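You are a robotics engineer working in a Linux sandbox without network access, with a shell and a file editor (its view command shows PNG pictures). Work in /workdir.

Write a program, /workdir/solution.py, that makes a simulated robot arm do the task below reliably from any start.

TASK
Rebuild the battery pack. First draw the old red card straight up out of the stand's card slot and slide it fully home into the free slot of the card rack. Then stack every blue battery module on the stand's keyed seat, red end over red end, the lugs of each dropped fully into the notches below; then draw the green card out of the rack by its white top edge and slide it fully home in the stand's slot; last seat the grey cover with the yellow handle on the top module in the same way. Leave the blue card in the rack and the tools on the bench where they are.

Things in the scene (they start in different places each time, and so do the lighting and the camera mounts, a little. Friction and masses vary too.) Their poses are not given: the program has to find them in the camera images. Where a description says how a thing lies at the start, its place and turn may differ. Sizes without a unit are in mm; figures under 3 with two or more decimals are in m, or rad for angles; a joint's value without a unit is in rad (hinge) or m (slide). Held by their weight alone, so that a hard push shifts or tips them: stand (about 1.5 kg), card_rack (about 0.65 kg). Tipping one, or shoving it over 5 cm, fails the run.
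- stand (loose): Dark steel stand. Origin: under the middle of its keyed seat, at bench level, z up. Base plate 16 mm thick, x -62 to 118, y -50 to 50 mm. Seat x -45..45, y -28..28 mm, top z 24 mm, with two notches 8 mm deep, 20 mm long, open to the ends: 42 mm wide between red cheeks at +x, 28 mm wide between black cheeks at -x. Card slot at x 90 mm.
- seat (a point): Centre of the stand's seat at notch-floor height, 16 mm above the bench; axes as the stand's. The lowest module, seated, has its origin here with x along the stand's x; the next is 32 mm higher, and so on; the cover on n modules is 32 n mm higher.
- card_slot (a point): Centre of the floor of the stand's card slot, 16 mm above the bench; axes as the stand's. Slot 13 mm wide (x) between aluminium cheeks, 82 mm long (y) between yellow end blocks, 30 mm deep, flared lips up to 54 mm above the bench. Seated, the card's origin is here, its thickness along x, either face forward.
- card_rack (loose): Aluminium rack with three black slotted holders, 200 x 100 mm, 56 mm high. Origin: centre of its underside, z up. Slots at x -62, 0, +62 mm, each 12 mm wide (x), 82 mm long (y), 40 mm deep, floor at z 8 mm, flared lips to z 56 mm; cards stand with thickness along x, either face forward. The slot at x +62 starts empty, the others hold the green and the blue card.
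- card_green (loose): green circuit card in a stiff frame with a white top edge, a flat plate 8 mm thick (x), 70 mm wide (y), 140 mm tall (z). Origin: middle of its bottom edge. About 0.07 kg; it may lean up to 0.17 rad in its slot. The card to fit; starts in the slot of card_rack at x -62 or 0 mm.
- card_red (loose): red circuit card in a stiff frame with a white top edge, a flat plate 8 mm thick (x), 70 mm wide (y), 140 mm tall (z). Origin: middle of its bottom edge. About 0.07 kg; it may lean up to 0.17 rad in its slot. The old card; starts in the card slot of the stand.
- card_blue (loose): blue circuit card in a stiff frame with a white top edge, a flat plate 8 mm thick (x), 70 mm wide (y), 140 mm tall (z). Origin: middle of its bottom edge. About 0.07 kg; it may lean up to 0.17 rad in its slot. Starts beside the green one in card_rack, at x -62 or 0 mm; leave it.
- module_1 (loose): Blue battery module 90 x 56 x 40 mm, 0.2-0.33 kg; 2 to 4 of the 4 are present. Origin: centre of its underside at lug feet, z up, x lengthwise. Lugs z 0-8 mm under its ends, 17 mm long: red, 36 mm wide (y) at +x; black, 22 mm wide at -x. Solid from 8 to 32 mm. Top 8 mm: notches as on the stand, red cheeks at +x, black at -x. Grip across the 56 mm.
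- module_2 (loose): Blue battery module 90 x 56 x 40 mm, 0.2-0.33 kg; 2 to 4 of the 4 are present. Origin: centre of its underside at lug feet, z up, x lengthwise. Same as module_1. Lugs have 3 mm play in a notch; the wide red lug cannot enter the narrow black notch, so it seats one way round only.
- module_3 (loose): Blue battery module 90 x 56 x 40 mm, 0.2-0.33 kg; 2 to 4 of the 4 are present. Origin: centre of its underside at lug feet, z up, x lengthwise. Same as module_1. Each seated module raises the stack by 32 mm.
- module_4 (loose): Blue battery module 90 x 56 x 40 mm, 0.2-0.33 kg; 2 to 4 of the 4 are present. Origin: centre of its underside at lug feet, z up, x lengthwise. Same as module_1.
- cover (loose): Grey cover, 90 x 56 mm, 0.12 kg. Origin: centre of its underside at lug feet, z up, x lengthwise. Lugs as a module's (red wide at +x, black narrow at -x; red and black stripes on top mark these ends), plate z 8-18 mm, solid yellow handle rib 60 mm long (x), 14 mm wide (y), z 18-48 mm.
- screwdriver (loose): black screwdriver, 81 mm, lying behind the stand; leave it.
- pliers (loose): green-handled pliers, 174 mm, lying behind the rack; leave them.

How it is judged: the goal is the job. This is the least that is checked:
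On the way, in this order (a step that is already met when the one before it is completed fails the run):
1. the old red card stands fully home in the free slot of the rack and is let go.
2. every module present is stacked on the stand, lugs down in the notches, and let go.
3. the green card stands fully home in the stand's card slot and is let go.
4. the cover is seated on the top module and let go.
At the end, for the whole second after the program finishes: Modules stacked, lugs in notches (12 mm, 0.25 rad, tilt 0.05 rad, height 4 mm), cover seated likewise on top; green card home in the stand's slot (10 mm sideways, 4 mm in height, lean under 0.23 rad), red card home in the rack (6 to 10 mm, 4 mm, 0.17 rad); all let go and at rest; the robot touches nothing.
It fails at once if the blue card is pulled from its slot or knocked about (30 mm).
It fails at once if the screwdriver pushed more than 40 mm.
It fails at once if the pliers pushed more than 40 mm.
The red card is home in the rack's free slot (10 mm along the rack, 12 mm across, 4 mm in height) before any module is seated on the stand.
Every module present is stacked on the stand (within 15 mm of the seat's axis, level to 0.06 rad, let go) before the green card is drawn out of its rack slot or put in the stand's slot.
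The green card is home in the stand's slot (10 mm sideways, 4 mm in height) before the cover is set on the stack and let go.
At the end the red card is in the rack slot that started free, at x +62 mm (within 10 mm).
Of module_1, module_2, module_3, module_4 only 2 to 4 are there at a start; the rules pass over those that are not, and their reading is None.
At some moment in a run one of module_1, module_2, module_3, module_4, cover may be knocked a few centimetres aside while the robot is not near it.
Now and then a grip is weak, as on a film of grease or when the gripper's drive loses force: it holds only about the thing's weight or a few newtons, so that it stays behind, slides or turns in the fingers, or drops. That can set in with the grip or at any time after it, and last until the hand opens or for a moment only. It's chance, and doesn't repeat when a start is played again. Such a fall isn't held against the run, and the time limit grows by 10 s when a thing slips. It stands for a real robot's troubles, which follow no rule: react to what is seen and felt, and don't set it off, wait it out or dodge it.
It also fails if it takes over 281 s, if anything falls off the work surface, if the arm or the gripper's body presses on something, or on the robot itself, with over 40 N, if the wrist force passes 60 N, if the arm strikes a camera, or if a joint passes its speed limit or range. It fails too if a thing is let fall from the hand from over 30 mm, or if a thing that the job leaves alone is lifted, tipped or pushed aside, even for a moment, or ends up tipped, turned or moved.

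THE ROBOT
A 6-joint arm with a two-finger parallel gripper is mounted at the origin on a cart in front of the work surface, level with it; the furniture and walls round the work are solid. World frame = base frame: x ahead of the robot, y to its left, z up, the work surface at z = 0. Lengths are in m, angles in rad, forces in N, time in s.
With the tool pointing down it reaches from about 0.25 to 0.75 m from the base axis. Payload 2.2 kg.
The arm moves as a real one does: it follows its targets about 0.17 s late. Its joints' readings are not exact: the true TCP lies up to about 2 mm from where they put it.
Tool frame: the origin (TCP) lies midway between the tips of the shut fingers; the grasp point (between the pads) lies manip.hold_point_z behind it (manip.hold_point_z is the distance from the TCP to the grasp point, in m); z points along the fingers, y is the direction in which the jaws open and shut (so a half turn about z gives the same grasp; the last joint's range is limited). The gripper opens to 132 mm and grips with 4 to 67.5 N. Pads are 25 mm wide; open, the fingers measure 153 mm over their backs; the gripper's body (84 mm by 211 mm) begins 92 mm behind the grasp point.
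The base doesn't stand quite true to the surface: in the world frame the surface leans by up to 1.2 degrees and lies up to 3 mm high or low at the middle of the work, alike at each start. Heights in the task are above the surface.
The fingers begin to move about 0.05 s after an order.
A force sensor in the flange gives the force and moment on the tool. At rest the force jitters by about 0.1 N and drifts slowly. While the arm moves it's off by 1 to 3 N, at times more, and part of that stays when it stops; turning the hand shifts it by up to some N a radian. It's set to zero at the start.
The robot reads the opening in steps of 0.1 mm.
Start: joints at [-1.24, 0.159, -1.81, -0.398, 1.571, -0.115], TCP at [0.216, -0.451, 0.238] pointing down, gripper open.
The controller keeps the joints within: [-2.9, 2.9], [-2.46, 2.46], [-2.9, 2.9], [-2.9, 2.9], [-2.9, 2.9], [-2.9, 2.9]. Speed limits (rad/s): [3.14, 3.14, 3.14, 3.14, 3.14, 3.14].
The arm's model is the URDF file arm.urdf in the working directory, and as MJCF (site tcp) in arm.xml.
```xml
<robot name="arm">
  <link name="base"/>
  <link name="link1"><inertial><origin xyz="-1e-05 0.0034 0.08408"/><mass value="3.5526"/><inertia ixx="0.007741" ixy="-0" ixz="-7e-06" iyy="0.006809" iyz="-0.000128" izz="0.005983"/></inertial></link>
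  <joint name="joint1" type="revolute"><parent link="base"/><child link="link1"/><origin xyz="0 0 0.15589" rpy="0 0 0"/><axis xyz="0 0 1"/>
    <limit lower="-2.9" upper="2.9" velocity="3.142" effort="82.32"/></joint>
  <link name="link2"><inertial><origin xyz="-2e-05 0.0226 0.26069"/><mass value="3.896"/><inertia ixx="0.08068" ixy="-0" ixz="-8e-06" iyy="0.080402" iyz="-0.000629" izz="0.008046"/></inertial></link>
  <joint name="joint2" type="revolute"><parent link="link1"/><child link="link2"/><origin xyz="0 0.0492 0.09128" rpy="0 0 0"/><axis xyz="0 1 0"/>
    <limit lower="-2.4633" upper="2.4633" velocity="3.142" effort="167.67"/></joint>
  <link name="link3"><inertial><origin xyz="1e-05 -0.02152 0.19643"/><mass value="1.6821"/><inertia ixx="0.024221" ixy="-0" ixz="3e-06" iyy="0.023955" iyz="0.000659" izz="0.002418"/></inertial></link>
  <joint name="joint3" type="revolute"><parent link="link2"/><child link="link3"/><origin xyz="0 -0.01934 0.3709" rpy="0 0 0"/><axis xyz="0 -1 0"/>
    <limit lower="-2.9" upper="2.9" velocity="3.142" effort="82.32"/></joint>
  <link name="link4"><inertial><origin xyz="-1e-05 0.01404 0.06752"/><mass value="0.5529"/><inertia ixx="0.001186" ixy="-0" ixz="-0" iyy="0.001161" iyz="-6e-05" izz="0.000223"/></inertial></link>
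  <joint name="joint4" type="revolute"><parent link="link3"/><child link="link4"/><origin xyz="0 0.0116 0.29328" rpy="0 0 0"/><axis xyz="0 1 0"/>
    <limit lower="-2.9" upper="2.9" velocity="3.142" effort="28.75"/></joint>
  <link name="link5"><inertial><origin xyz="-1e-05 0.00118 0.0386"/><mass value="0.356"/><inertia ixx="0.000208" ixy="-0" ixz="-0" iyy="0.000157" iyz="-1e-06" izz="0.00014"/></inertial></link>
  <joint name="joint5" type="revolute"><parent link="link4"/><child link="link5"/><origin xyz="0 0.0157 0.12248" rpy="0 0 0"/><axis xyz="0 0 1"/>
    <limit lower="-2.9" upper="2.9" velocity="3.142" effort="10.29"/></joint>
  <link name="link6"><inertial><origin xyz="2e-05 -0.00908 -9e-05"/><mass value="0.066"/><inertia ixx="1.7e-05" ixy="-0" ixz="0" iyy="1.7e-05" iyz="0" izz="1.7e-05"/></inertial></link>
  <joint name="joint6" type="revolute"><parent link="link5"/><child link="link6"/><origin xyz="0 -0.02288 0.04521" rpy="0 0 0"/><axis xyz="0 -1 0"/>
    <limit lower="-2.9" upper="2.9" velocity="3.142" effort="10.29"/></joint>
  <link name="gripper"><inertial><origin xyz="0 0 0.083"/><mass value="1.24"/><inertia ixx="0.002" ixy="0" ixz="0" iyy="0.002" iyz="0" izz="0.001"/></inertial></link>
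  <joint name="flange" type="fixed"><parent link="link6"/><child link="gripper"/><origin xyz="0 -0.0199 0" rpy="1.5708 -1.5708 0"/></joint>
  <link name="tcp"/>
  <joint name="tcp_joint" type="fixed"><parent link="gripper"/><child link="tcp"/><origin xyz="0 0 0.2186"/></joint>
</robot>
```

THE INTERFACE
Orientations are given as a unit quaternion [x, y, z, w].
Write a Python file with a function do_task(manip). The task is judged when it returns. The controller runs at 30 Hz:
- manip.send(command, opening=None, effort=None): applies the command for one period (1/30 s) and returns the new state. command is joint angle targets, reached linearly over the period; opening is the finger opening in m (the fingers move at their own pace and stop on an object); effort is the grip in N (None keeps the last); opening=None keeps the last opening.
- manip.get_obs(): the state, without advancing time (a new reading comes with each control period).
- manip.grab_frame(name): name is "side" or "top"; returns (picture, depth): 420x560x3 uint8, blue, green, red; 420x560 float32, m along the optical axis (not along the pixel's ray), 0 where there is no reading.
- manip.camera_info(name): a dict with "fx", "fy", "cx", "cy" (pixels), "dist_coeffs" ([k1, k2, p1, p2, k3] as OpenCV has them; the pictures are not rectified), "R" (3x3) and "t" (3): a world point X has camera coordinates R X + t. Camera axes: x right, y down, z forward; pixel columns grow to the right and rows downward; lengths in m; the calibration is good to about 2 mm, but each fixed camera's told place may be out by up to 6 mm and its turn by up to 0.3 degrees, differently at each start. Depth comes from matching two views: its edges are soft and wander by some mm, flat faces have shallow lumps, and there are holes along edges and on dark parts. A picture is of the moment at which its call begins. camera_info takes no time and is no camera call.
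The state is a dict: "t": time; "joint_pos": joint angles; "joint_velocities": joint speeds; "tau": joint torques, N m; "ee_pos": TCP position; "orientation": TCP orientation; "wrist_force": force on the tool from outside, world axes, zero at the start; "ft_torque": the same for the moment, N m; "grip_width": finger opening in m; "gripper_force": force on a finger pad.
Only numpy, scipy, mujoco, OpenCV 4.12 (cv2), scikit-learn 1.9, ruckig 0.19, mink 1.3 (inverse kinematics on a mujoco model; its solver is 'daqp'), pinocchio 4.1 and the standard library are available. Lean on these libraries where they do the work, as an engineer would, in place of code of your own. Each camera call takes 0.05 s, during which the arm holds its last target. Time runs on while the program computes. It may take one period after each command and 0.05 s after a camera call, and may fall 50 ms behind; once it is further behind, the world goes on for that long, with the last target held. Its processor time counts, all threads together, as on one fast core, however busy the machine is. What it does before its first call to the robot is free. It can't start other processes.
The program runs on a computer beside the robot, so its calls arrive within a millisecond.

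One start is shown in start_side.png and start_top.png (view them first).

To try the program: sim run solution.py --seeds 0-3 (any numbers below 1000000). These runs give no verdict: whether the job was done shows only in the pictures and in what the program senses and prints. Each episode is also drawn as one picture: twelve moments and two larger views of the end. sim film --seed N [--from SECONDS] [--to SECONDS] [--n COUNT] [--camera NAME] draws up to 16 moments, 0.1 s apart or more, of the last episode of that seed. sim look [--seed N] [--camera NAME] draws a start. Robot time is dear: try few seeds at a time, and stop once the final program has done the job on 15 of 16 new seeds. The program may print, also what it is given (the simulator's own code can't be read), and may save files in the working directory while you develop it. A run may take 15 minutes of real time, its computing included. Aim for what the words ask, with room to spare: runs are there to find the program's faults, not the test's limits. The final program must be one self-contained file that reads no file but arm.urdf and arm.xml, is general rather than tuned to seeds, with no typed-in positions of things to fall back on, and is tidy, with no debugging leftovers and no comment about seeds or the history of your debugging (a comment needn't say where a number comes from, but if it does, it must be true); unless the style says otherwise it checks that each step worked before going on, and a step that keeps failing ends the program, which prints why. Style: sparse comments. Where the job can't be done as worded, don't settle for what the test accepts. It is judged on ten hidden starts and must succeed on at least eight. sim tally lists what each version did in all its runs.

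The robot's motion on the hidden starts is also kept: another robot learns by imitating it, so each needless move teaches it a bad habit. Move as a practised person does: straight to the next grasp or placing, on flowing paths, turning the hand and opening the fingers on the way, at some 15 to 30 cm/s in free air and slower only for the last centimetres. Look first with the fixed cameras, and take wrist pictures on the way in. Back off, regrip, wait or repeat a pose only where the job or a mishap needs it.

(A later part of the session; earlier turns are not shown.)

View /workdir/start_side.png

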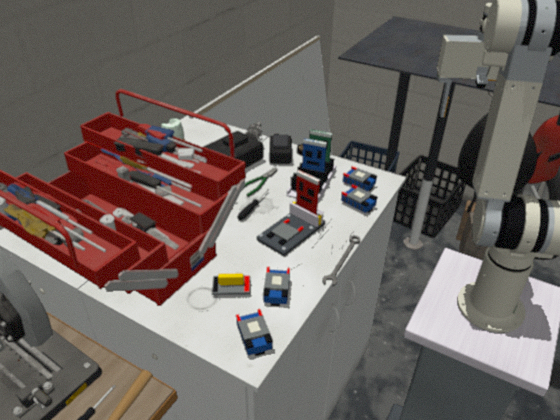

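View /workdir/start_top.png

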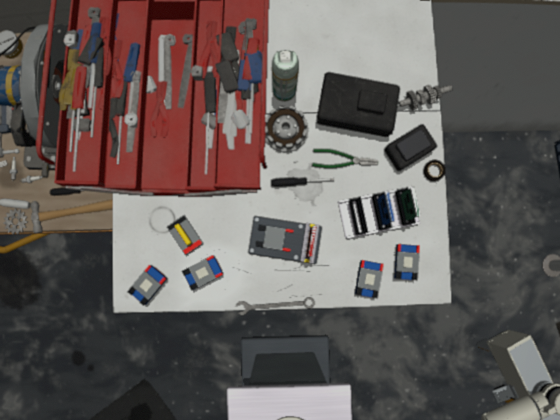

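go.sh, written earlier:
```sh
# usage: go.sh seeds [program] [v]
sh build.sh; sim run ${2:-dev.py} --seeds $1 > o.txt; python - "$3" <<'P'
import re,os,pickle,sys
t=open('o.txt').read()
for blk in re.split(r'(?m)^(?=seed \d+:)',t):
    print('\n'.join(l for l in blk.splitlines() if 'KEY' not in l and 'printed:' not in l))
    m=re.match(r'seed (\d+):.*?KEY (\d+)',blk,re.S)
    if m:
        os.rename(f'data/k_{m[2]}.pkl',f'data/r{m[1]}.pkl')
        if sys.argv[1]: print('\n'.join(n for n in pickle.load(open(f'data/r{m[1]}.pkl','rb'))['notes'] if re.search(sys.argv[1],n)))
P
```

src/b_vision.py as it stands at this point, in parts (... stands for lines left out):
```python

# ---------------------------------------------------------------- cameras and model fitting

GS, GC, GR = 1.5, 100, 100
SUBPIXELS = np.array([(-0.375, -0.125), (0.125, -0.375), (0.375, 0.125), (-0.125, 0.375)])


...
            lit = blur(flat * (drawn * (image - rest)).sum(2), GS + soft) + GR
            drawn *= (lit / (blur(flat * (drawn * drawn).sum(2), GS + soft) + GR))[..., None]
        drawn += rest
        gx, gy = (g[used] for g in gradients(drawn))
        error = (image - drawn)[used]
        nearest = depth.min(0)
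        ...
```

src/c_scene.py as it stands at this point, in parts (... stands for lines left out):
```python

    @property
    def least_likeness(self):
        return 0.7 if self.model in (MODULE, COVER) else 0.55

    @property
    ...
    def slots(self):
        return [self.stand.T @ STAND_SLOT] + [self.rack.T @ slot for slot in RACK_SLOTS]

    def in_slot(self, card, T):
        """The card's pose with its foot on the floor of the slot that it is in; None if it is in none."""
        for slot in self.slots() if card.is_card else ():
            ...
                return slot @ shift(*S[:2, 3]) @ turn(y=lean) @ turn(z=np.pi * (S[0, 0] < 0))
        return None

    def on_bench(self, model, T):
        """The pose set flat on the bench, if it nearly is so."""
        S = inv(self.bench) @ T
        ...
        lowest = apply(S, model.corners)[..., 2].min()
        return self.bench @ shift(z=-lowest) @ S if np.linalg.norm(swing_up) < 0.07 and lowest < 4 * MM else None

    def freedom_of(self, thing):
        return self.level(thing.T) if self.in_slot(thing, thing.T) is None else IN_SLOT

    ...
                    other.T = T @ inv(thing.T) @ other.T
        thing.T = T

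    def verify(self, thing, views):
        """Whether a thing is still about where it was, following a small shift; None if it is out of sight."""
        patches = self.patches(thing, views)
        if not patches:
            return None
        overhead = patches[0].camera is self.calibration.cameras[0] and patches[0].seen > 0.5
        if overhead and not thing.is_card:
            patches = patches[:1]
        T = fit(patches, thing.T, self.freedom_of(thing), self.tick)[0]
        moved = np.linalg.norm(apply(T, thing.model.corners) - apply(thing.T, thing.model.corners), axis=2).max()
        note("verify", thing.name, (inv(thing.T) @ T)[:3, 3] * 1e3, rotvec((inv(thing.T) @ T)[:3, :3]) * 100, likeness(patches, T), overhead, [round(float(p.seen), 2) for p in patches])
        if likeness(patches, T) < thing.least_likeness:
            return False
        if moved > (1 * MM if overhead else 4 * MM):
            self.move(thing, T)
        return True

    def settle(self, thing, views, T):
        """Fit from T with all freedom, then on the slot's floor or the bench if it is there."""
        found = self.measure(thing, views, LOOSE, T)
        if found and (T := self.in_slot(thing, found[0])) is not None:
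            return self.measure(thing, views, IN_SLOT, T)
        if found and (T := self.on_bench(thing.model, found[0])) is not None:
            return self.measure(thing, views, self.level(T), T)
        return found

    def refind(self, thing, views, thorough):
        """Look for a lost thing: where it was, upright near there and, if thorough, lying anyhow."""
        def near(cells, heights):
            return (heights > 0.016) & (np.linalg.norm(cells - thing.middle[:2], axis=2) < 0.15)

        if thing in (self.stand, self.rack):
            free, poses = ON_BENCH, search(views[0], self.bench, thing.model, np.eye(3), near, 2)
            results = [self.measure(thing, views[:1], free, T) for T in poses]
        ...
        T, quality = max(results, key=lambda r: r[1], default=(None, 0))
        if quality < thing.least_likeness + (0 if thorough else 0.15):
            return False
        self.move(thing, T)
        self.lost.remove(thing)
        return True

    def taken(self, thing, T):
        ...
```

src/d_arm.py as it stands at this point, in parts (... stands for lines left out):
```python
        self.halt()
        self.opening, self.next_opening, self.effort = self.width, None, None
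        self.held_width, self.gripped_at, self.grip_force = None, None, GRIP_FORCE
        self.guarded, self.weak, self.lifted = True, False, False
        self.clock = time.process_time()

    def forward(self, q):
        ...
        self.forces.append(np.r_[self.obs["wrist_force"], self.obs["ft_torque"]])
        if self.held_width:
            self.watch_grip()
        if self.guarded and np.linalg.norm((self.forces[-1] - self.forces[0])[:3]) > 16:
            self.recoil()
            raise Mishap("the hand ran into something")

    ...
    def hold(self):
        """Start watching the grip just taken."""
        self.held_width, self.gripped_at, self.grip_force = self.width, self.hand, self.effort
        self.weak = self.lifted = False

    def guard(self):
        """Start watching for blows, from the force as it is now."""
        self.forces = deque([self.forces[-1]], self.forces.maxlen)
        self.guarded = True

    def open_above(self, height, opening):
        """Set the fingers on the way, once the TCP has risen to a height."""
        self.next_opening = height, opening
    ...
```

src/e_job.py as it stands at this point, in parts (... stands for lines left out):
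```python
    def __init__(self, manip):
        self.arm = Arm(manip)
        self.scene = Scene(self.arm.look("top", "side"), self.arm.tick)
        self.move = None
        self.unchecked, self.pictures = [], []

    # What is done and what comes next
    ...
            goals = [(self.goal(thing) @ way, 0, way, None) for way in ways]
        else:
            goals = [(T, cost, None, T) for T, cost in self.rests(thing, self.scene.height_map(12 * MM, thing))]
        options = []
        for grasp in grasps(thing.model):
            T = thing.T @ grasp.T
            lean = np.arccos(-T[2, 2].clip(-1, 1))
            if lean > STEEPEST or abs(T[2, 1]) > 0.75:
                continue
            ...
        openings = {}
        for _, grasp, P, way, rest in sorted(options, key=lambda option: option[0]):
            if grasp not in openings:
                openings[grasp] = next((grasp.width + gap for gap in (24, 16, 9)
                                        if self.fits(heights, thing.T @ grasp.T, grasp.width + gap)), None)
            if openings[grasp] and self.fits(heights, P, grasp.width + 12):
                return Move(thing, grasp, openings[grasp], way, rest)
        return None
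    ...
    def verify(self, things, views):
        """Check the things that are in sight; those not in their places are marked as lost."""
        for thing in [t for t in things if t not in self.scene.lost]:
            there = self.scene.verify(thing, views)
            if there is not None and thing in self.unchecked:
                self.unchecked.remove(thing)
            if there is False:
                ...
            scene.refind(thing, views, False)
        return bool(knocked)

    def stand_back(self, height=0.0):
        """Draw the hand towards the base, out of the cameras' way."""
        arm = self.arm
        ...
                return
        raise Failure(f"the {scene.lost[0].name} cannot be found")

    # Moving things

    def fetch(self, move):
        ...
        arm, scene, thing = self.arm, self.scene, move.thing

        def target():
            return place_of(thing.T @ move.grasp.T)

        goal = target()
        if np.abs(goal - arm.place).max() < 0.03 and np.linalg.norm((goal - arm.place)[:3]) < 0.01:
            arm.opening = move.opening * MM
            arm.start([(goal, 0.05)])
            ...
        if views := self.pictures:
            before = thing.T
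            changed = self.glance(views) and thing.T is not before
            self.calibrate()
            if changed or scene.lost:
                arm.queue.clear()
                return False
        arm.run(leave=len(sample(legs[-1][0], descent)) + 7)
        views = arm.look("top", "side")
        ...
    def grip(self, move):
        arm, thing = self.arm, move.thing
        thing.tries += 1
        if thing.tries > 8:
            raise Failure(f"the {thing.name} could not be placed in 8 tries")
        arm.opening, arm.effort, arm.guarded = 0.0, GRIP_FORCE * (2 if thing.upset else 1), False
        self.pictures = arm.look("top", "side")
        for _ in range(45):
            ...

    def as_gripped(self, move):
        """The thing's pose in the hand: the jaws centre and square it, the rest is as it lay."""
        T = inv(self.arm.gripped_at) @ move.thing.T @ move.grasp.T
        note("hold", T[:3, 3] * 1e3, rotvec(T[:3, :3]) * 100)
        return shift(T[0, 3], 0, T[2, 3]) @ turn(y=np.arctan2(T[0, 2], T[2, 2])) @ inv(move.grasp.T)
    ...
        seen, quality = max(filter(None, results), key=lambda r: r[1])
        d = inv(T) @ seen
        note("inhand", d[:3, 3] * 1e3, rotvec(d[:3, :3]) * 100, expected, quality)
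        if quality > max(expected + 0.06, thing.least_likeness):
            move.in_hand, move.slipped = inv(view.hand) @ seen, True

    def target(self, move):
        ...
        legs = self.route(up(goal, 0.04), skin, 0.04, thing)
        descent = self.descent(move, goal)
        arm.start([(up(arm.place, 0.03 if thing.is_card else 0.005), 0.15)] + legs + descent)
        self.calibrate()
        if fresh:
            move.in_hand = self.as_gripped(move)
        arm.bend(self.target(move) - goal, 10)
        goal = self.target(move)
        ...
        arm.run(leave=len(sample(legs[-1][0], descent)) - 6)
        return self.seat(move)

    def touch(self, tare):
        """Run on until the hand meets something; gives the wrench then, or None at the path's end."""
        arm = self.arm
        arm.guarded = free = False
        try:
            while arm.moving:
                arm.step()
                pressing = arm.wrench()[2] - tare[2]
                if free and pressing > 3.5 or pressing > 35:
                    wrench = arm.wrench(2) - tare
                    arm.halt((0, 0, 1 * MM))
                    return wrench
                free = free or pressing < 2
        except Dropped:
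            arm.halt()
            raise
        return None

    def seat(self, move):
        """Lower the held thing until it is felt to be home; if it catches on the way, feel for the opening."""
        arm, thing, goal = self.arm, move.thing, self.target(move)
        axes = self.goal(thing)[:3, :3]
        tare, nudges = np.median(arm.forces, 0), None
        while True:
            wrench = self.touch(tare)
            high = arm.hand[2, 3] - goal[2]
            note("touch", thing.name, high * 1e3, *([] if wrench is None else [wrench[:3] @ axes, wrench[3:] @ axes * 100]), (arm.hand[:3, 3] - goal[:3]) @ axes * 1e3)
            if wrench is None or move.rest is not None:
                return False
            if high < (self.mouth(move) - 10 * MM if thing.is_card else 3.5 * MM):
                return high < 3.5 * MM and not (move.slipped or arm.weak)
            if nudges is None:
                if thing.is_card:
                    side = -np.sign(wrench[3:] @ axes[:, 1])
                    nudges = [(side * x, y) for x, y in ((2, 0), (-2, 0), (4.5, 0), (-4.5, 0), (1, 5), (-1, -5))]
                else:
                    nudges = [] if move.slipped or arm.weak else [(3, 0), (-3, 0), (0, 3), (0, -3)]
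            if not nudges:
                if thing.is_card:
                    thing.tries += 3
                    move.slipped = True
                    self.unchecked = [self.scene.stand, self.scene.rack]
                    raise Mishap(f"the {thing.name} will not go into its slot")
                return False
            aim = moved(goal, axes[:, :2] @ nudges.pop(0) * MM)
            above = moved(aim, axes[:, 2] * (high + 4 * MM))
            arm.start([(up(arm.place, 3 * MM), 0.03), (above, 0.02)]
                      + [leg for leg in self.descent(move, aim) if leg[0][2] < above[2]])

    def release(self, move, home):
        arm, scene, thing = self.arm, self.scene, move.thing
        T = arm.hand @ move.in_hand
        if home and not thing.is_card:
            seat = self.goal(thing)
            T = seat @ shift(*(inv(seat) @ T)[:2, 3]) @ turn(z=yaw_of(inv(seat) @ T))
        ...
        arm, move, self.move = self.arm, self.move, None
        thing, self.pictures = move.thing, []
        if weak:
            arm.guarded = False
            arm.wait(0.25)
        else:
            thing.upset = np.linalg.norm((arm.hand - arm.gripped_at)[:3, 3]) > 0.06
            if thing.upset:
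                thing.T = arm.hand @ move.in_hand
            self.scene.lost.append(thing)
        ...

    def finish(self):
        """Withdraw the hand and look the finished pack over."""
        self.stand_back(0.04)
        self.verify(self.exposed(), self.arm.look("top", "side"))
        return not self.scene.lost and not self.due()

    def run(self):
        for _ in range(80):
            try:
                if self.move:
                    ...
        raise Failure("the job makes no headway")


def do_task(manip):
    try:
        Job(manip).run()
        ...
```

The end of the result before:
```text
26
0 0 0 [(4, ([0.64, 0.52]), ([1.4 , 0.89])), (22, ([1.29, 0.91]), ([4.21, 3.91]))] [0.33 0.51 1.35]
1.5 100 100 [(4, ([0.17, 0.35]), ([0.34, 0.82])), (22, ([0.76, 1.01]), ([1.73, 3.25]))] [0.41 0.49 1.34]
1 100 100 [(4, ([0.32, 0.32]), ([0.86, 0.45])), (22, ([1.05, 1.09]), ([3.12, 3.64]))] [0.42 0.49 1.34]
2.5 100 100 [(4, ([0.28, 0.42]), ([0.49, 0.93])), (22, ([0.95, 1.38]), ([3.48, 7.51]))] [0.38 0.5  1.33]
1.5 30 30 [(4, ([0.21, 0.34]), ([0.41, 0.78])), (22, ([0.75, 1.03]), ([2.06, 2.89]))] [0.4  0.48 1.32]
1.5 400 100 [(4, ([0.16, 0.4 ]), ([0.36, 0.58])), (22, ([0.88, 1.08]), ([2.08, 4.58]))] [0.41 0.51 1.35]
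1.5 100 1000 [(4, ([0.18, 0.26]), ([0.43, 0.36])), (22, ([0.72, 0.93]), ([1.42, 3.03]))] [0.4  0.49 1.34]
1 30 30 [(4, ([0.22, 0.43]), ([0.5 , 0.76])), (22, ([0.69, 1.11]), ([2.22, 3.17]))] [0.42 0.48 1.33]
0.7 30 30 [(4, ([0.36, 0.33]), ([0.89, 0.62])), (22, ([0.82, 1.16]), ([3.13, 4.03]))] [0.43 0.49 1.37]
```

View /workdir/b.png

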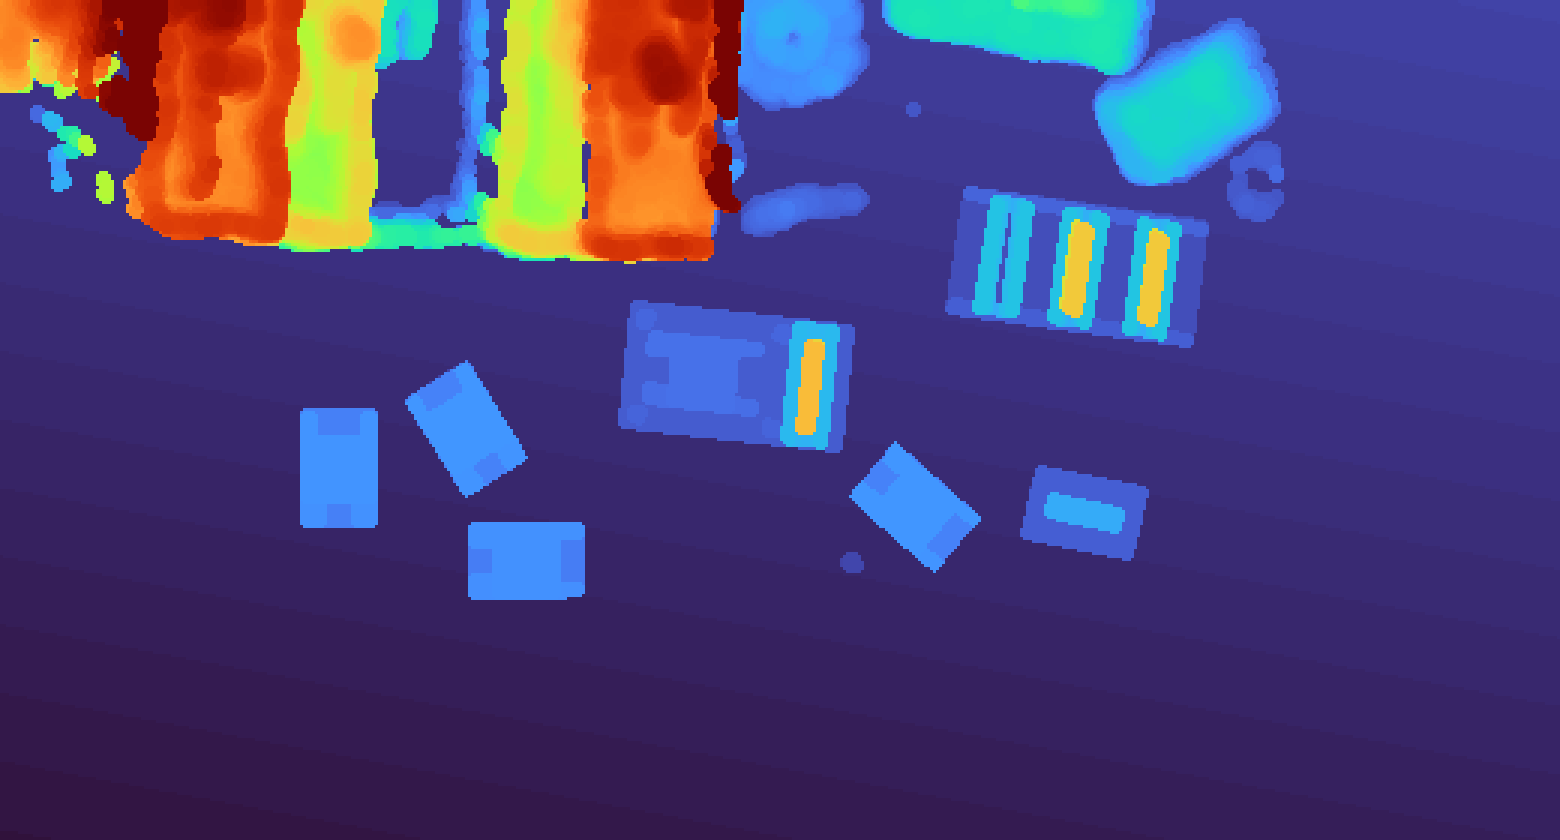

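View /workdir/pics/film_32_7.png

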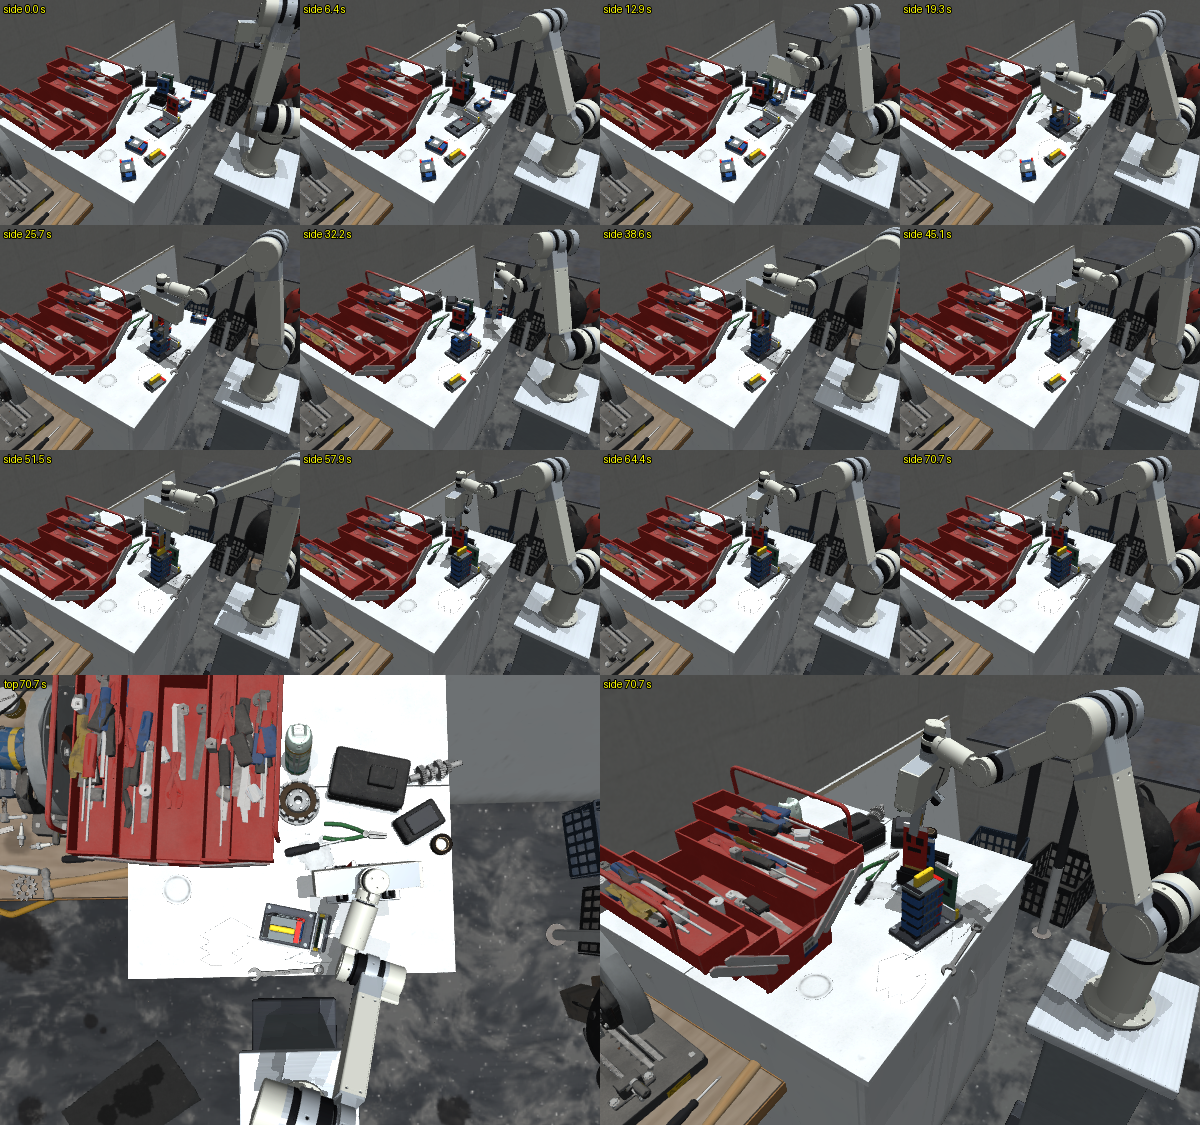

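```bash
cd /workdir; python - <<'E'
def sub(s,a,b,n=1):
    assert s.count(a)>=1,a
    return s.replace(a,b)
def between(s,a,b,new):
    i=s.index(a);j=s.index(b,i);return s[:i]+new+s[j:]

s=open('src/b_vision.py').read()
s=sub(s,"GS, GC, GR = 1.5, 100, 100\n","")
s=between(s,"        if GS:","        gx, gy = (g[used]",'''        # A local gain, taken from the flat parts, accounts for shadows across the faces.
        gx, gy = gradients(rest + drawn)
        flat = used * shares.sum(2) ** 4 / (1 + (gx * gx + gy * gy).sum(2) / 100)
        lit, even = (blur(flat * (drawn * c).sum(2), 1.5 + soft) + 1000 for c in (image - rest, drawn))
        drawn = rest + drawn * (lit / even)[..., None]
''')
open('src/b_vision.py','w').write(s)

s=open('src/c_scene.py').read()
s=between(s,"IN_SLOT = ","\n\n\n",'''SLOT_PIVOT = 15 * MM
IN_SLOT = np.vstack([freedom(y=5 * MM), swing(CARDS["red"], (0, 0, SLOT_PIVOT), (0, 0.1, 0))])''')
s=between(s,"    def in_slot(","    def on_bench(",'''    def in_slot(self, card, T, upright=False):
        """The card's pose set down in the slot that it is in; None if it is in none."""
        for slot in self.slots() if card.is_card else ():
            S = inv(slot) @ T
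            if (np.abs(S[:3, 3]) < (12 * MM, 12 * MM, 12 * MM)).all() and tilt(S) < 0.25 and abs(S[0, 0]) > 0.95:
                x, y, z = apply(S, card.model.centre)
                lean = 0 if upright else np.arctan2(x, z - SLOT_PIVOT)
                return (slot @ shift(0, y, SLOT_PIVOT) @ turn(y=lean) @ shift(z=-SLOT_PIVOT)
                        @ turn(z=np.pi * (S[0, 0] < 0)))
        return None

    def squared(self, thing):
        """The pose in which to grasp a thing: the closing jaws stand a card upright in its slot."""
        T = self.in_slot(thing, thing.T, upright=True)
        return thing.T if T is None else T

''')
s=between(s,"    def freedom_of(","    def move(","")
s=between(s,"    def verify(","    def settle(",'''    def verify(self, thing, views):
        """Whether a thing is still about where it was (None if out of sight), and whether it was seen well.

        A small shift is believed only from a clear view from above.
        """
        patches = self.patches(thing, views)
        overhead = bool(patches) and patches[0].camera is self.calibration.cameras[0] and patches[0].seen > 0.5
        if not patches or thing in (self.stand, self.rack) and not overhead:
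            return None, False
        if overhead and not thing.is_card:
            patches = patches[:1]
        T = self.in_slot(thing, thing.T)
        if T is None:
            T = fit(patches, thing.T, self.level(thing.T), self.tick)[0]
        else:
            T = fit(patches, T, IN_SLOT, self.tick)[0]
            if likeness(patches, T) < 0.7:
                leans = [self.measure(thing, views, IN_SLOT, twisted(self.squared(thing), thing.model, k * IN_SLOT[1]))
                         for k in (-1.2, 1.2)]
                T = max([(T, likeness(patches, T)), *filter(None, leans)], key=lambda r: r[1])[0]
                patches = self.patches(thing, views, T) or patches
        quality = likeness(patches, T)
        note("verify", thing.name, (inv(thing.T) @ T)[:3, 3] * 1e3, rotvec((inv(thing.T) @ T)[:3, :3]) * 100, quality, overhead, [round(float(p.seen), 2) for p in patches])
        if quality < thing.least_likeness:
            return False, False
        well = thing.is_card or overhead and quality > thing.least_likeness + 0.22
        moved = np.linalg.norm(apply(T, thing.model.corners) - apply(thing.T, thing.model.corners), axis=2).max()
        if moved > (1 * MM if well else 6 * MM):
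            self.move(thing, T)
        return True, well

''')
s=between(s,"    def settle(","    def refind(",'''    def on_seat(self, thing, T):
        """The pose of a module or cover set level in the stack, if it nearly is so."""
        S = inv(self.stand.T) @ T
        z = SEAT + PITCH * max(0, round((S[2, 3] - SEAT) / PITCH))
        if thing.is_card or np.abs(S[:2, 3]).max() > 0.016 or abs(S[2, 3] - z) > 3 * MM or tilt(S) > 0.06:
            return None
        return self.stand.T @ shift(*S[:2, 3], z) @ turn(z=yaw_of(S))

    def settle(self, thing, views, T):
        """Fit from T with all freedom, then in the slot, in the stack or on the bench if it is there."""
        found = self.measure(thing, views, LOOSE, T)
        if not found:
            return None
        if (T := self.in_slot(thing, found[0])) is not None:
            return self.measure(thing, views, IN_SLOT, T)
        for T in (self.on_seat(thing, found[0]), self.on_bench(thing.model, found[0])):
            if T is not None and (patches := self.patches(thing, views, T)):
                overhead = patches[0].camera is self.calibration.cameras[0] and patches[0].seen > 0.7
                T = fit(patches[:1] if overhead else patches, T, self.level(T), self.tick)[0]
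                return T, likeness(patches, T) + 0.02
        return found

''')
s=sub(s,'''        self.move(thing, T)
        self.lost.remove(thing)
''','''        self.move(thing, T)
        self.lost.remove(thing)
        thing.upset = self.in_slot(thing, T) is None and tilt(inv(self.bench) @ T) > 0.002
''')
s=sub(s,"        return 0.7 if self.model in (MODULE, COVER) else 0.55","        return 0.7 if self.model in (MODULE, COVER) else 0.55")
open('src/c_scene.py','w').write(s)

s=open('src/d_arm.py').read()
s=sub(s,'''        if self.guarded and np.linalg.norm((self.forces[-1] - self.forces[0])[:3]) > 16:
''','''        if self.guarded and self.guard_from is not None:
            if np.linalg.norm(self.obs["ee_pos"] - self.guard_from) > 4 * MM:
                self.guard_from = None
            self.forces = deque([self.forces[-1]], self.forces.maxlen)
        if self.guarded and np.linalg.norm((self.forces[-1] - self.forces[0])[:3]) > 16:
''')
s=between(s,"    def guard(self):","    def open_above",'''    def guard(self):
        """Watch for blows again, once the hand has left whatever it now presses on."""
        self.guarded, self.guard_from = True, self.hand[:3, 3]

''')
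s=sub(s,"        self.guarded, self.weak, self.lifted = True, False, False\n","        self.weak = self.lifted = False\n        self.guarded, self.guard_from = True, None\n")
open('src/d_arm.py','w').write(s)

s=open('src/e_job.py').read()
s=sub(s,"        self.move = None\n        self.unchecked","        self.move = self.regrip = None\n        self.unchecked")
s=sub(s,'''        options = []
        for grasp in grasps(thing.model):
            T = thing.T @ grasp.T
''','''        start, options = self.scene.squared(thing), []
        slack = 2 * round(np.linalg.norm((thing.T - start)[:3] @ (0, 0, 0.14, 1)) / MM)
        for grasp in grasps(thing.model):
            T = start @ grasp.T
''')
s=sub(s,'''                openings[grasp] = next((grasp.width + gap for gap in (24, 16, 9)
                                        if self.fits(heights, thing.T @ grasp.T, grasp.width + gap)), None)
''','''                widths = [grasp.width + slack + gap for gap in (24, 16, 9)]
                openings[grasp] = next((w for w in widths if self.fits(heights, start @ grasp.T, w)), None)
''')
s=sub(s,'''            there = self.scene.verify(thing, views)
            if there is not None and thing in self.unchecked:''','''            there, well = self.scene.verify(thing, views)
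            if (well or there is False) and thing in self.unchecked:''')
s=between(s,"    def stand_back(","    # Moving things",'''    def stand_back(self, distance, rise):
        """Draw the hand towards the base, out of the cameras' way."""
        arm = self.arm
        bearing = np.arctan2(arm.place[1], arm.place[0])
        radius = max(0.29, np.linalg.norm(arm.place[:2]) - distance)
        goal = np.r_[radius * np.cos(bearing), radius * np.sin(bearing), max(arm.place[2] + rise, 0.16),
                     np.clip(arm.place[3], bearing - 2.2, bearing + 2.2), 0, 0]
        arm.start(self.route(goal, hand_skin(round(arm.opening / MM)), 0.04))
        arm.run()

    def recover(self):
        """Find the lost things, first from where the hand is, then with the hand out of the way."""
        scene, arm = self.scene, self.arm
        self.pictures = []
        arm.run()
        if not any(thing.upset for thing in scene.lost):
            views = arm.look("top", "side")
            for thing in list(scene.lost):
                scene.refind(thing, views, False)
        for _ in range(2):
            if not scene.lost:
                return
            self.stand_back(0.24, 0)
            views = arm.look("top", "side")
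            self.verify(self.exposed(), views)
            for thing in list(scene.lost):
                scene.refind(thing, views, True)
        if scene.lost:
            raise Failure(f"the {scene.lost[0].name} cannot be found")

''')
s=sub(s,"            return place_of(thing.T @ move.grasp.T)\n","            return place_of(scene.squared(thing) @ move.grasp.T)\n")
s=between(s,"        if np.abs(goal - arm.place).max() < 0.03","        inward = ","")
s=sub(s,'''        arm.opening, arm.effort, arm.guarded = 0.0,''','''        arm.halt()
        arm.opening, arm.effort, arm.guarded = 0.0,''')
s=sub(s,"inv(self.arm.gripped_at) @ move.thing.T @","inv(self.arm.gripped_at) @ self.scene.squared(move.thing) @")
s=sub(s,'''        if quality > max(expected + 0.06, thing.least_likeness):
''','''        corners = thing.model.corners.reshape(-1, 3)
        slid = apply(seen, corners) - apply(T, corners)
        gross = np.linalg.norm(slid, axis=1).max() > 7 * MM if thing.is_card else slid[:, 2].min() < -9 * MM
        if gross and quality > max(expected + 0.06, thing.least_likeness):
''')
s=sub(s,'''        self.calibrate()
        if fresh:
            move.in_hand = self.as_gripped(move)
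''','''        views = self.pictures
        self.calibrate()
        for other in list(self.unchecked) if views else ():
            if self.scene.verify(other, views[:1])[1]:
                self.unchecked.remove(other)
        if fresh:
            move.in_hand = self.as_gripped(move)
''')
s=between(s,"    def touch(","    def release(",'''    def touch(self, tare):
        """Run on until the hand meets something; gives the wrench then, or None at the path's end."""
        arm = self.arm
        arm.guarded = False
        try:
            while arm.moving:
                arm.step()
                if arm.wrench()[2] - tare[2] > 3.5:
                    wrench = arm.wrench(2) - tare
                    arm.halt((0, 0, 1 * MM))
                    return wrench
        except Dropped:
            arm.halt()
            raise
        return None

    def nudges(self, move, torque):
        """Sideways offsets to try in the goal's axes, in mm, the side that the torque suggests first."""
        side = -np.sign(torque[1])
        if move.thing.is_card:
            return [(side * x, y) for x, y in ((2, 0), (-2, 0), (4.5, 0), (-4.5, 0), (0, 5), (0, -5))]
        return [] if move.slipped or self.arm.weak else [(3 * side, 0), (-3 * side, 0), (0, 3), (0, -3)]

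    def seat(self, move):
        """Lower the held thing until it is felt to be home; if it catches on the way, feel for the opening."""
        arm, thing, goal = self.arm, move.thing, self.target(move)
        axes = self.goal(thing)[:3, :3]
        tare, nudges = np.median(arm.forces, 0), None
        while True:
            wrench = self.touch(tare)
            high = arm.hand[2, 3] - goal[2]
            note("touch", thing.name, high * 1e3, *([] if wrench is None else [wrench[:3] @ axes, wrench[3:] @ axes * 100]), (arm.hand[:3, 3] - goal[:3]) @ axes * 1e3)
            if wrench is None or move.rest is not None:
                return False
            if high < (self.mouth(move) - 10 * MM if thing.is_card else 3.5 * MM):
                return high < 3.5 * MM and not (move.slipped or arm.weak)
            if nudges is None:
                nudges = self.nudges(move, wrench[3:] @ axes)
            if not nudges and not thing.is_card:
                return False
            arm.start([(up(arm.place, 4 * MM), 0.05)])
            arm.run()
            if not nudges:
                thing.tries += 3
                move.slipped = True
                arm.guard()
                raise Mishap(f"the {thing.name} will not go into its slot")
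            aim = moved(goal, axes[:, :2] @ nudges.pop(0) * MM)
            above = moved(aim, axes[:, 2] * (high + 5 * MM))
            arm.start([(above, 0.015)] + [leg for leg in self.descent(move, aim) if leg[0][2] < above[2]])
            arm.wait(0.3)

''')
s=sub(s,'''            arm.guarded = False
            arm.wait(0.25)
''','''            arm.guarded = False
            arm.start([(place_of(arm.gripped_at), 0.05)])
            arm.run()
            self.regrip = move
''')
s=sub(s,"        self.stand_back(0.04)\n","        self.stand_back(0.08, 0.08)\n")
s=between(s,"    def run(self):\n        for _ in range(80)","def do_task",'''    def advance(self):
        """Take the next step; false once the job is done."""
        if self.move:
            self.release(self.move, self.carry(self.move))
        elif self.regrip:
            move, self.regrip = self.regrip, None
            self.grip(move)
        elif self.scene.lost:
            self.recover()
        elif due := self.due():
            move = self.choose(due)
            note("plan", move.thing.name, move.grasp.width, move.grasp.cost, move.opening, place_of(move.thing.T @ move.grasp.T) * 1e3, move.rest is not None)
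            if self.fetch(move):
                self.grip(move)
        else:
            return not self.finish()
        return True

    def run(self):
        mishaps = 0
        for _ in range(100):
            if stubborn := [t.name for t in self.scene.things if t.tries > 8]:
                raise Failure(f"the {stubborn[0]} could not be placed after many tries")
            try:
                if not self.advance():
                    return
            except Mishap as mishap:
                print(f"{self.arm.obs['t']:.1f} s: {mishap}")
                mishaps += 1
                if mishaps > 15:
                    raise Failure("too many mishaps") from mishap
                if isinstance(mishap, (Dropped, WeakGrip)):
                    self.drop(isinstance(mishap, WeakGrip))
        raise Failure("the job makes no headway")


''')
s=sub(s,'''        if thing.tries > 8:
            raise Failure(f"the {thing.name} could not be placed in 8 tries")
''','')
open('src/e_job.py','w').write(s)
E
sh go.sh 4-7 dev.py '^\S+ (touch|inhand|refind|hold|grip)'
```

```text

seed 4: ran (36.72 s, 1.45 s of it while the program computed)
  peaks (forces smoothed over 0.04 s; joint_speed as a share of its limit): {'wrist_N': 6.22, 'joint_speed': 0.58}
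    The pack is rebuilt.
3.88 grip red card 7.88 21.98 [-0.5  0.6 -0.1]
3.88 hold [-0.6 -0.1  5.1] [-0.1 -0.4  0. ]
4.05 hold [-0.8 -1.   4.5] [-0.  -0.4 -0. ]
4.78 inhand [-0.  -0.5  2.3] [ 0.  0. -0.] 0.88 0.90
6.68 touch red card -0.53 [-1.5 -0.4  4. ] [14.3  5.7  0.7] [-0.1 -0.5 -0.5]
8.92 grip module 55.88 21.97 [-0.1 -0.2 -1.4]
8.92 hold [-0.6  0.6  3.4] [-0.  -0.   0.2]
9.08 hold [-0.6  0.4  3.2] [-0.  -0.   0.2]
10.10 inhand [0.4 0.  0.5] [-0.   0.7  0. ] 0.77 0.79
11.47 touch module 0.21 [-0.3 -1.2  5.3] [-34.5   0.3   0.4] [-0.2  0.5  0.2]
13.70 grip module 56.00 21.96 [-0.1  0.7 -1.8]
13.70 hold [-0.   0.3  2.9] [-0.  -0.  -0.2]
14.00 hold [-0.7  0.1  2.5] [ 0.  -0.1 -0.2]
14.55 inhand [-0.3 -0.   1.4] [ 0.   0.7 -0. ] 0.86 0.89
15.88 touch module -0.47 [ 0.4 -1.4  4.4] [-40.   -8.5   0.9] [ 0.   0.1 -0.5]
18.92 grip module 56.00 21.93 [0.4 0.2 2.6]
18.92 hold [-0.4  0.6  3. ] [-0.1 -0.  -0.2]
19.02 hold [-0.4  0.3  2.9] [-0.  -0.  -0.2]
20.63 inhand [-1.2  0.   1.5] [-0.   0.9  0. ] 0.80 0.86
21.93 touch module 0.43 [-0.6 -0.4  3.9] [-22.    3.5   1.4] [-0.1  0.4  0.4]
24.60 grip green card 7.88 21.98 [-0.  -0.7  0.1]
24.60 hold [0.1 1.6 1.7] [0.  0.2 0.1]
24.77 hold [0.1 1.6 1.7] [0.  0.2 0.1]
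26.47 inhand [-0.   2.2  0.4] [0.8 0.  0. ] 0.67 0.65
27.87 touch green card 0.61 [0.2 0.2 2.5] [ 0.8 -1.7 -0.6] [-0.1  0.3  0.6]
30.80 grip cover 13.88 21.97 [-0.4  0.8 -0.5]
30.80 hold [-0.5  0.6  3.2] [-0. -0.  0.]
30.97 hold [-1.   0.2  2.9] [ 0.  -0.1 -0. ]
32.18 inhand [0.6 0.  1.8] [ 0.  -0.7 -0. ] 0.87 0.90
33.62 touch cover -0.97 [-0.7 -0.7  2.6] [-20.3  -0.6   0.9] [-0.   0.2 -1. ]
seed 5: ran (29.24 s, 1.43 s of it while the program computed)
  peaks (forces smoothed over 0.04 s; joint_speed as a share of its limit): {'wrist_N': 7.68, 'joint_speed': 0.6}
    The pack is rebuilt.
3.61 grip red card 7.88 21.98 [ 0.4  0.3 -0.4]
3.61 hold [-0.7 -0.6  4.7] [ 0.2 -0.5 -0.1]
3.77 hold [-0.8 -1.   4.6] [ 0.2 -0.5 -0.2]
4.58 inhand [-0.   1.5  1.8] [0.6 0.  0. ] 0.88 0.89
6.47 touch red card -0.44 [-0.1 -1.   3.2] [ 8.9 -2.8 -3.6] [-0.2 -0.5 -0.5]
8.74 grip module 56.00 21.92 [-0.2 -0.9 -2.3]
8.74 hold [-1.3  1.4  5.1] [-0.2 -0.2  0. ]
8.97 hold [-1.2  1.3  5. ] [-0.2 -0.2 -0. ]
9.96 inhand [ 0.3  0.  -0.3] [ 0.   8.5 -0. ] 0.72 0.83
11.06 touch module -0.12 [ 0.3 -0.3  2.4] [-7.6  3.6  0.7] [-0.   0.3 -0.1]
13.62 grip module 55.88 21.98 [ 1.2  0.3 -0.8]
13.62 hold [ 0.3 -0.6  2.7] [ 0.2  0.1 -0.2]
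13.79 hold [ 0.  -1.   2.8] [ 0.2  0.1 -0.2]
14.88 inhand [5.1 0.  4.2] [ -0. -17.  -0.] 0.90 0.91
16.04 touch module 2.72 [0.7 0.8 3.5] [ -2.5 -10.7  -4.9] [-0.1  0.4  2.7]
18.51 grip green card 7.88 21.98 [ 0.4 -0.2  0.1]
18.51 hold [0.5 0.4 2.3] [-0.1  0.1 -0.1]
18.81 hold [0.5 0.4 2.2] [-0.1  0.2 -0.1]
20.14 inhand [ 0.   0.8 -0.8] [0.7 0.  0. ] 0.70 0.70
21.61 touch green card 0.32 [-0.8 -1.1  3.7] [-28.5   6.   -0.9] [0.  0.4 0.3]
24.01 grip cover 13.88 21.99 [-0.4 -0.1 -0.3]
24.01 hold [-0.   0.3  3. ] [ 0.1 -0.   0. ]
24.14 hold [-0.1  0.3  3. ] [ 0.1 -0.   0. ]
24.79 inhand [ 3.  -0.  -1.2] [-0.  -1.1  0. ] 0.83 0.86
26.16 touch cover -0.15 [ 0.9 -1.1  4. ] [-30.2 -11.   -2.3] [-0.   0.3 -0.2]
seed 6: ran (43.75 s, 2.27 s of it while the program computed)
  peaks (forces smoothed over 0.04 s; joint_speed as a share of its limit): {'wrist_N': 5.38, 'joint_speed': 0.62}
    The pack is rebuilt.
4.09 grip red card 7.88 21.99 [0.6 0.2 1.4]
4.09 hold [-0.6 -0.2  4.6] [-0.  -0.4 -0.1]
4.26 hold [-0.9 -0.1  4.3] [-0.  -0.4 -0.2]
5.09 inhand [-0.  -0.3  1.1] [-0.9  0.   0. ] 0.90 0.91
6.96 touch red card -0.76 [-0.2 -0.1  3.3] [-0.2  2.4  1.5] [-0.1 -0.1 -0.8]
9.32 grip module 55.88 21.99 [-0.3 -0.6 -1.6]
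9.32 hold [ 1.8 -3.5  4.8] [ 0.5 -0.  -0.4]
9.56 hold [ 1.7 -3.3  4.9] [ 0.5 -0.  -0.4]
10.47 inhand [ 7.3 -0.  -4.6] [ -0.  -18.3  -0. ] 0.56 0.80
12.18 touch module 2.25 [ 0.6 -0.9  1.5] [-16.6 -15.9  11.7] [-0.1  0.2  2.2]
13.89 refind module True [(0.88, 0.09, [542.0, 62.0, 8.0]), (0.98, 0.02, [539.0, 63.0, 15.0]), (0.98, 0.02, [539.0, 63.0, 15.0]), (0.7, 0.02, [539.0, 63.0, 15.0])]
16.42 grip module 56.00 21.95 [-0.4  0.9 -3. ]
16.42 hold [0.9 3.3 1.9] [-0.7  0.3 -0.1]
16.58 hold [1.4 3.2 1.6] [-0.7  0.3 -0.1]
17.33 inhand [-1.9  0.   0.6] [0.  2.9 0. ] 0.91 0.92
18.90 touch module -0.96 [ 0.6 -0.2  3.6] [-14.2   5.6  -0.2] [-0.1  0.3 -1. ]
21.17 grip module 55.88 21.98 [ 0.3 -0.2 -0.7]
21.17 hold [ 0.6 -0.8  2. ] [-0.2  0.1 -0.1]
21.47 hold [ 0.5 -0.8  2. ] [-0.2  0.1 -0.1]
22.62 inhand [-1.2  0.   0.1] [ 0.   2.1 -0. ] 0.89 0.90
23.82 touch module 1.84 [2.1 0.2 5.6] [-58.6   8.5   7.5] [-0.2  0.6  1.8]
24.35 refind module False [(0.96, 0.02, [475.0, 433.0, -3.0]), (0.03, 0.06, [464.0, 368.0, -6.0])]
26.65 grip module 55.88 21.99 [-0.  -0.6  2. ]
26.65 hold [-0.3 -1.7  1.6] [ 0.2  0.2 -0.4]
26.82 hold [-0.4 -1.7  1.8] [ 0.1  0.3 -0.4]
28.13 inhand [5.  0.  3.2] [  0.  -11.3  -0. ] 0.81 0.90
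29.57 touch module -0.66 [ 1.6 -0.4  4.6] [-42.7 -15.2  -2.1] [-0.1  0.4 -0.7]
32.13 grip green card 7.88 21.99 [ 0.3 -0.9  0.5]
32.13 hold [0.4 0.4 2. ] [-0.1  0.2 -0.1]
32.37 hold [0.3 0.4 2.1] [-0.   0.1 -0.1]
33.90 inhand [ 0.   1.1 -0.2] [ 1.3  0.  -0. ] 0.73 0.74
35.30 touch green card 0.61 [ 0.1 -1.2  3.4] [-20.   -3.6  -1.9] [-0.   0.4  0.6]
37.70 grip cover 13.88 21.98 [-0.1 -0.4 -0.8]
37.70 hold [-2.7 -1.1  3.4] [-0.2  0.1  0.4]
37.87 hold [-2.6 -1.1  3.3] [-0.2  0.1  0.4]
39.15 inhand [ 1.8 -0.  -1.3] [-0.  -0.5  0. ] 0.91 0.91
40.55 touch cover -0.36 [-0.2  0.2  1.8] [-8.1  5.9  2.7] [-0.   0.3 -0.4]
seed 7: ran (43.05 s, 1.73 s of it while the program computed)
  peaks (forces smoothed over 0.04 s; joint_speed as a share of its limit): {'wrist_N': 4.71, 'joint_speed': 0.73}
    24.2 s: the grip is lost
    The pack is rebuilt.
seed 4 drawn, picture: /workdir/pics/film_36_4.png
seed 5 drawn, picture: /workdir/pics/film_36_5.png
seed 6 drawn, picture: /workdir/pics/film_36_6.png
seed 7 drawn, picture: /workdir/pics/film_36_7.png
4 run
3.83 grip red card 7.88 22.00 [ 0.5 -0.5 -0.8]
3.83 hold [-0.7 -0.3  5.5] [-0.1 -0.5  0.1]
3.99 hold [-0.6 -0.2  5.5] [-0.1 -0.5  0.1]
4.66 inhand [0.  0.1 2.9] [-0.2  0.  -0. ] 0.85 0.87
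6.56 touch red card -0.62 [-0.3 -0.8  2.7] [ 5.5 -0.4  0.6] [-0.2 -0.4 -0.6]
8.89 grip module 55.88 21.97 [ 0.4 -0.3 -2.4]
8.89 hold [ 3.1 -0.6  5.7] [ 0.3  0.1 -0.4]
9.06 hold [ 3.  -0.5  5.4] [ 0.3  0.  -0.4]
9.88 inhand [-3.3  0.   0.3] [ 0.   5.3 -0. ] 0.84 0.85
11.21 touch module 0.52 [-0.1 -0.   3. ] [-4.1 14.6  1.4] [-0.   0.5  0.5]
13.44 grip module 55.88 21.98 [ 0.1  0.4 -0.9]
13.44 hold [ 2.2 -0.5  1.7] [0.1 0.5 0.1]
13.68 hold [ 2.1 -0.9  1.3] [0.1 0.5 0. ]
14.32 inhand [ 0.1 -0.   1.9] [0.  4.8 0. ] 0.77 0.86
15.69 touch module -0.25 [ 2.5 -0.5  3.3] [-6.6 -7.9  0.7] [-0.1  0.4 -0.3]
18.29 grip module 55.88 21.99 [-0.5 -0.2  1.7]
18.29 hold [2.1 0.7 2.5] [-0.2 -0.  -0.4]
18.46 hold [2.3 0.9 2.3] [-0.2 -0.  -0.4]
19.81 inhand [ 1.3  0.  -1. ] [ 0.   6.7 -0. ] 0.67 0.77
20.94 touch module -0.60 [-0.3 -1.3  3.5] [-37.2  -6.6   0.5] [-0.   0.1 -0.6]
23.77 grip module 55.88 21.99 [ 1.5 -0.5  2. ]
23.77 hold [-0.5 -0.6  2.8] [ 0.  -0.1  0. ]
23.94 hold [-0.7 -0.6  2.8] [ 0.  -0.1  0. ]
24.73 refind module False [(0.9, 0.01, [435.0, -345.0, -2.0])]
26.23 grip module 56.00 21.96 [-0.3  0.1 -1.4]
26.23 hold [-1.  -0.7  2.5] [0.1 0.  0.2]
26.37 hold [-1.1 -0.7  2.5] [0.1 0.  0.2]
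28.02 inhand [-2.3 -0.   1.6] [0.  1.8 0. ] 0.71 0.80
29.05 touch module 0.46 [-0.3 -1.3  2.7] [-19.    2.9   0.7] [0.  0.2 0.5]
31.58 grip green card 7.88 21.84 [-0.2 -0.8 -0.1]
31.58 hold [-0.2  0.9  1.8] [-0.   0.1  0.3]
31.78 hold [-0.3  0.9  1.8] [-0.   0.1  0.3]
33.38 inhand [ 0.  -2.8  1.8] [-2. -0. -0.] 0.44 0.59
34.78 touch green card 0.53 [-0.1 -2.1  3.1] [-19.3  -1.6   0. ] [-0.   0.1  0.5]
37.35 grip cover 13.88 21.98 [-0.5  0.6 -0.4]
37.35 hold [-0.2 -0.3  3.3] [-0.1  0.1 -0.2]
37.52 hold [-0.  -0.3  3.1] [-0.1  0.1 -0.2]
38.43 inhand [ 3.3  0.  -1.6] [-0.  -0.9 -0. ] 0.88 0.92
39.80 touch cover -0.51 [ 0.9 -0.5  2.1] [-5.3 -9.8  0.4] [-0.   0.2 -0.5]
```

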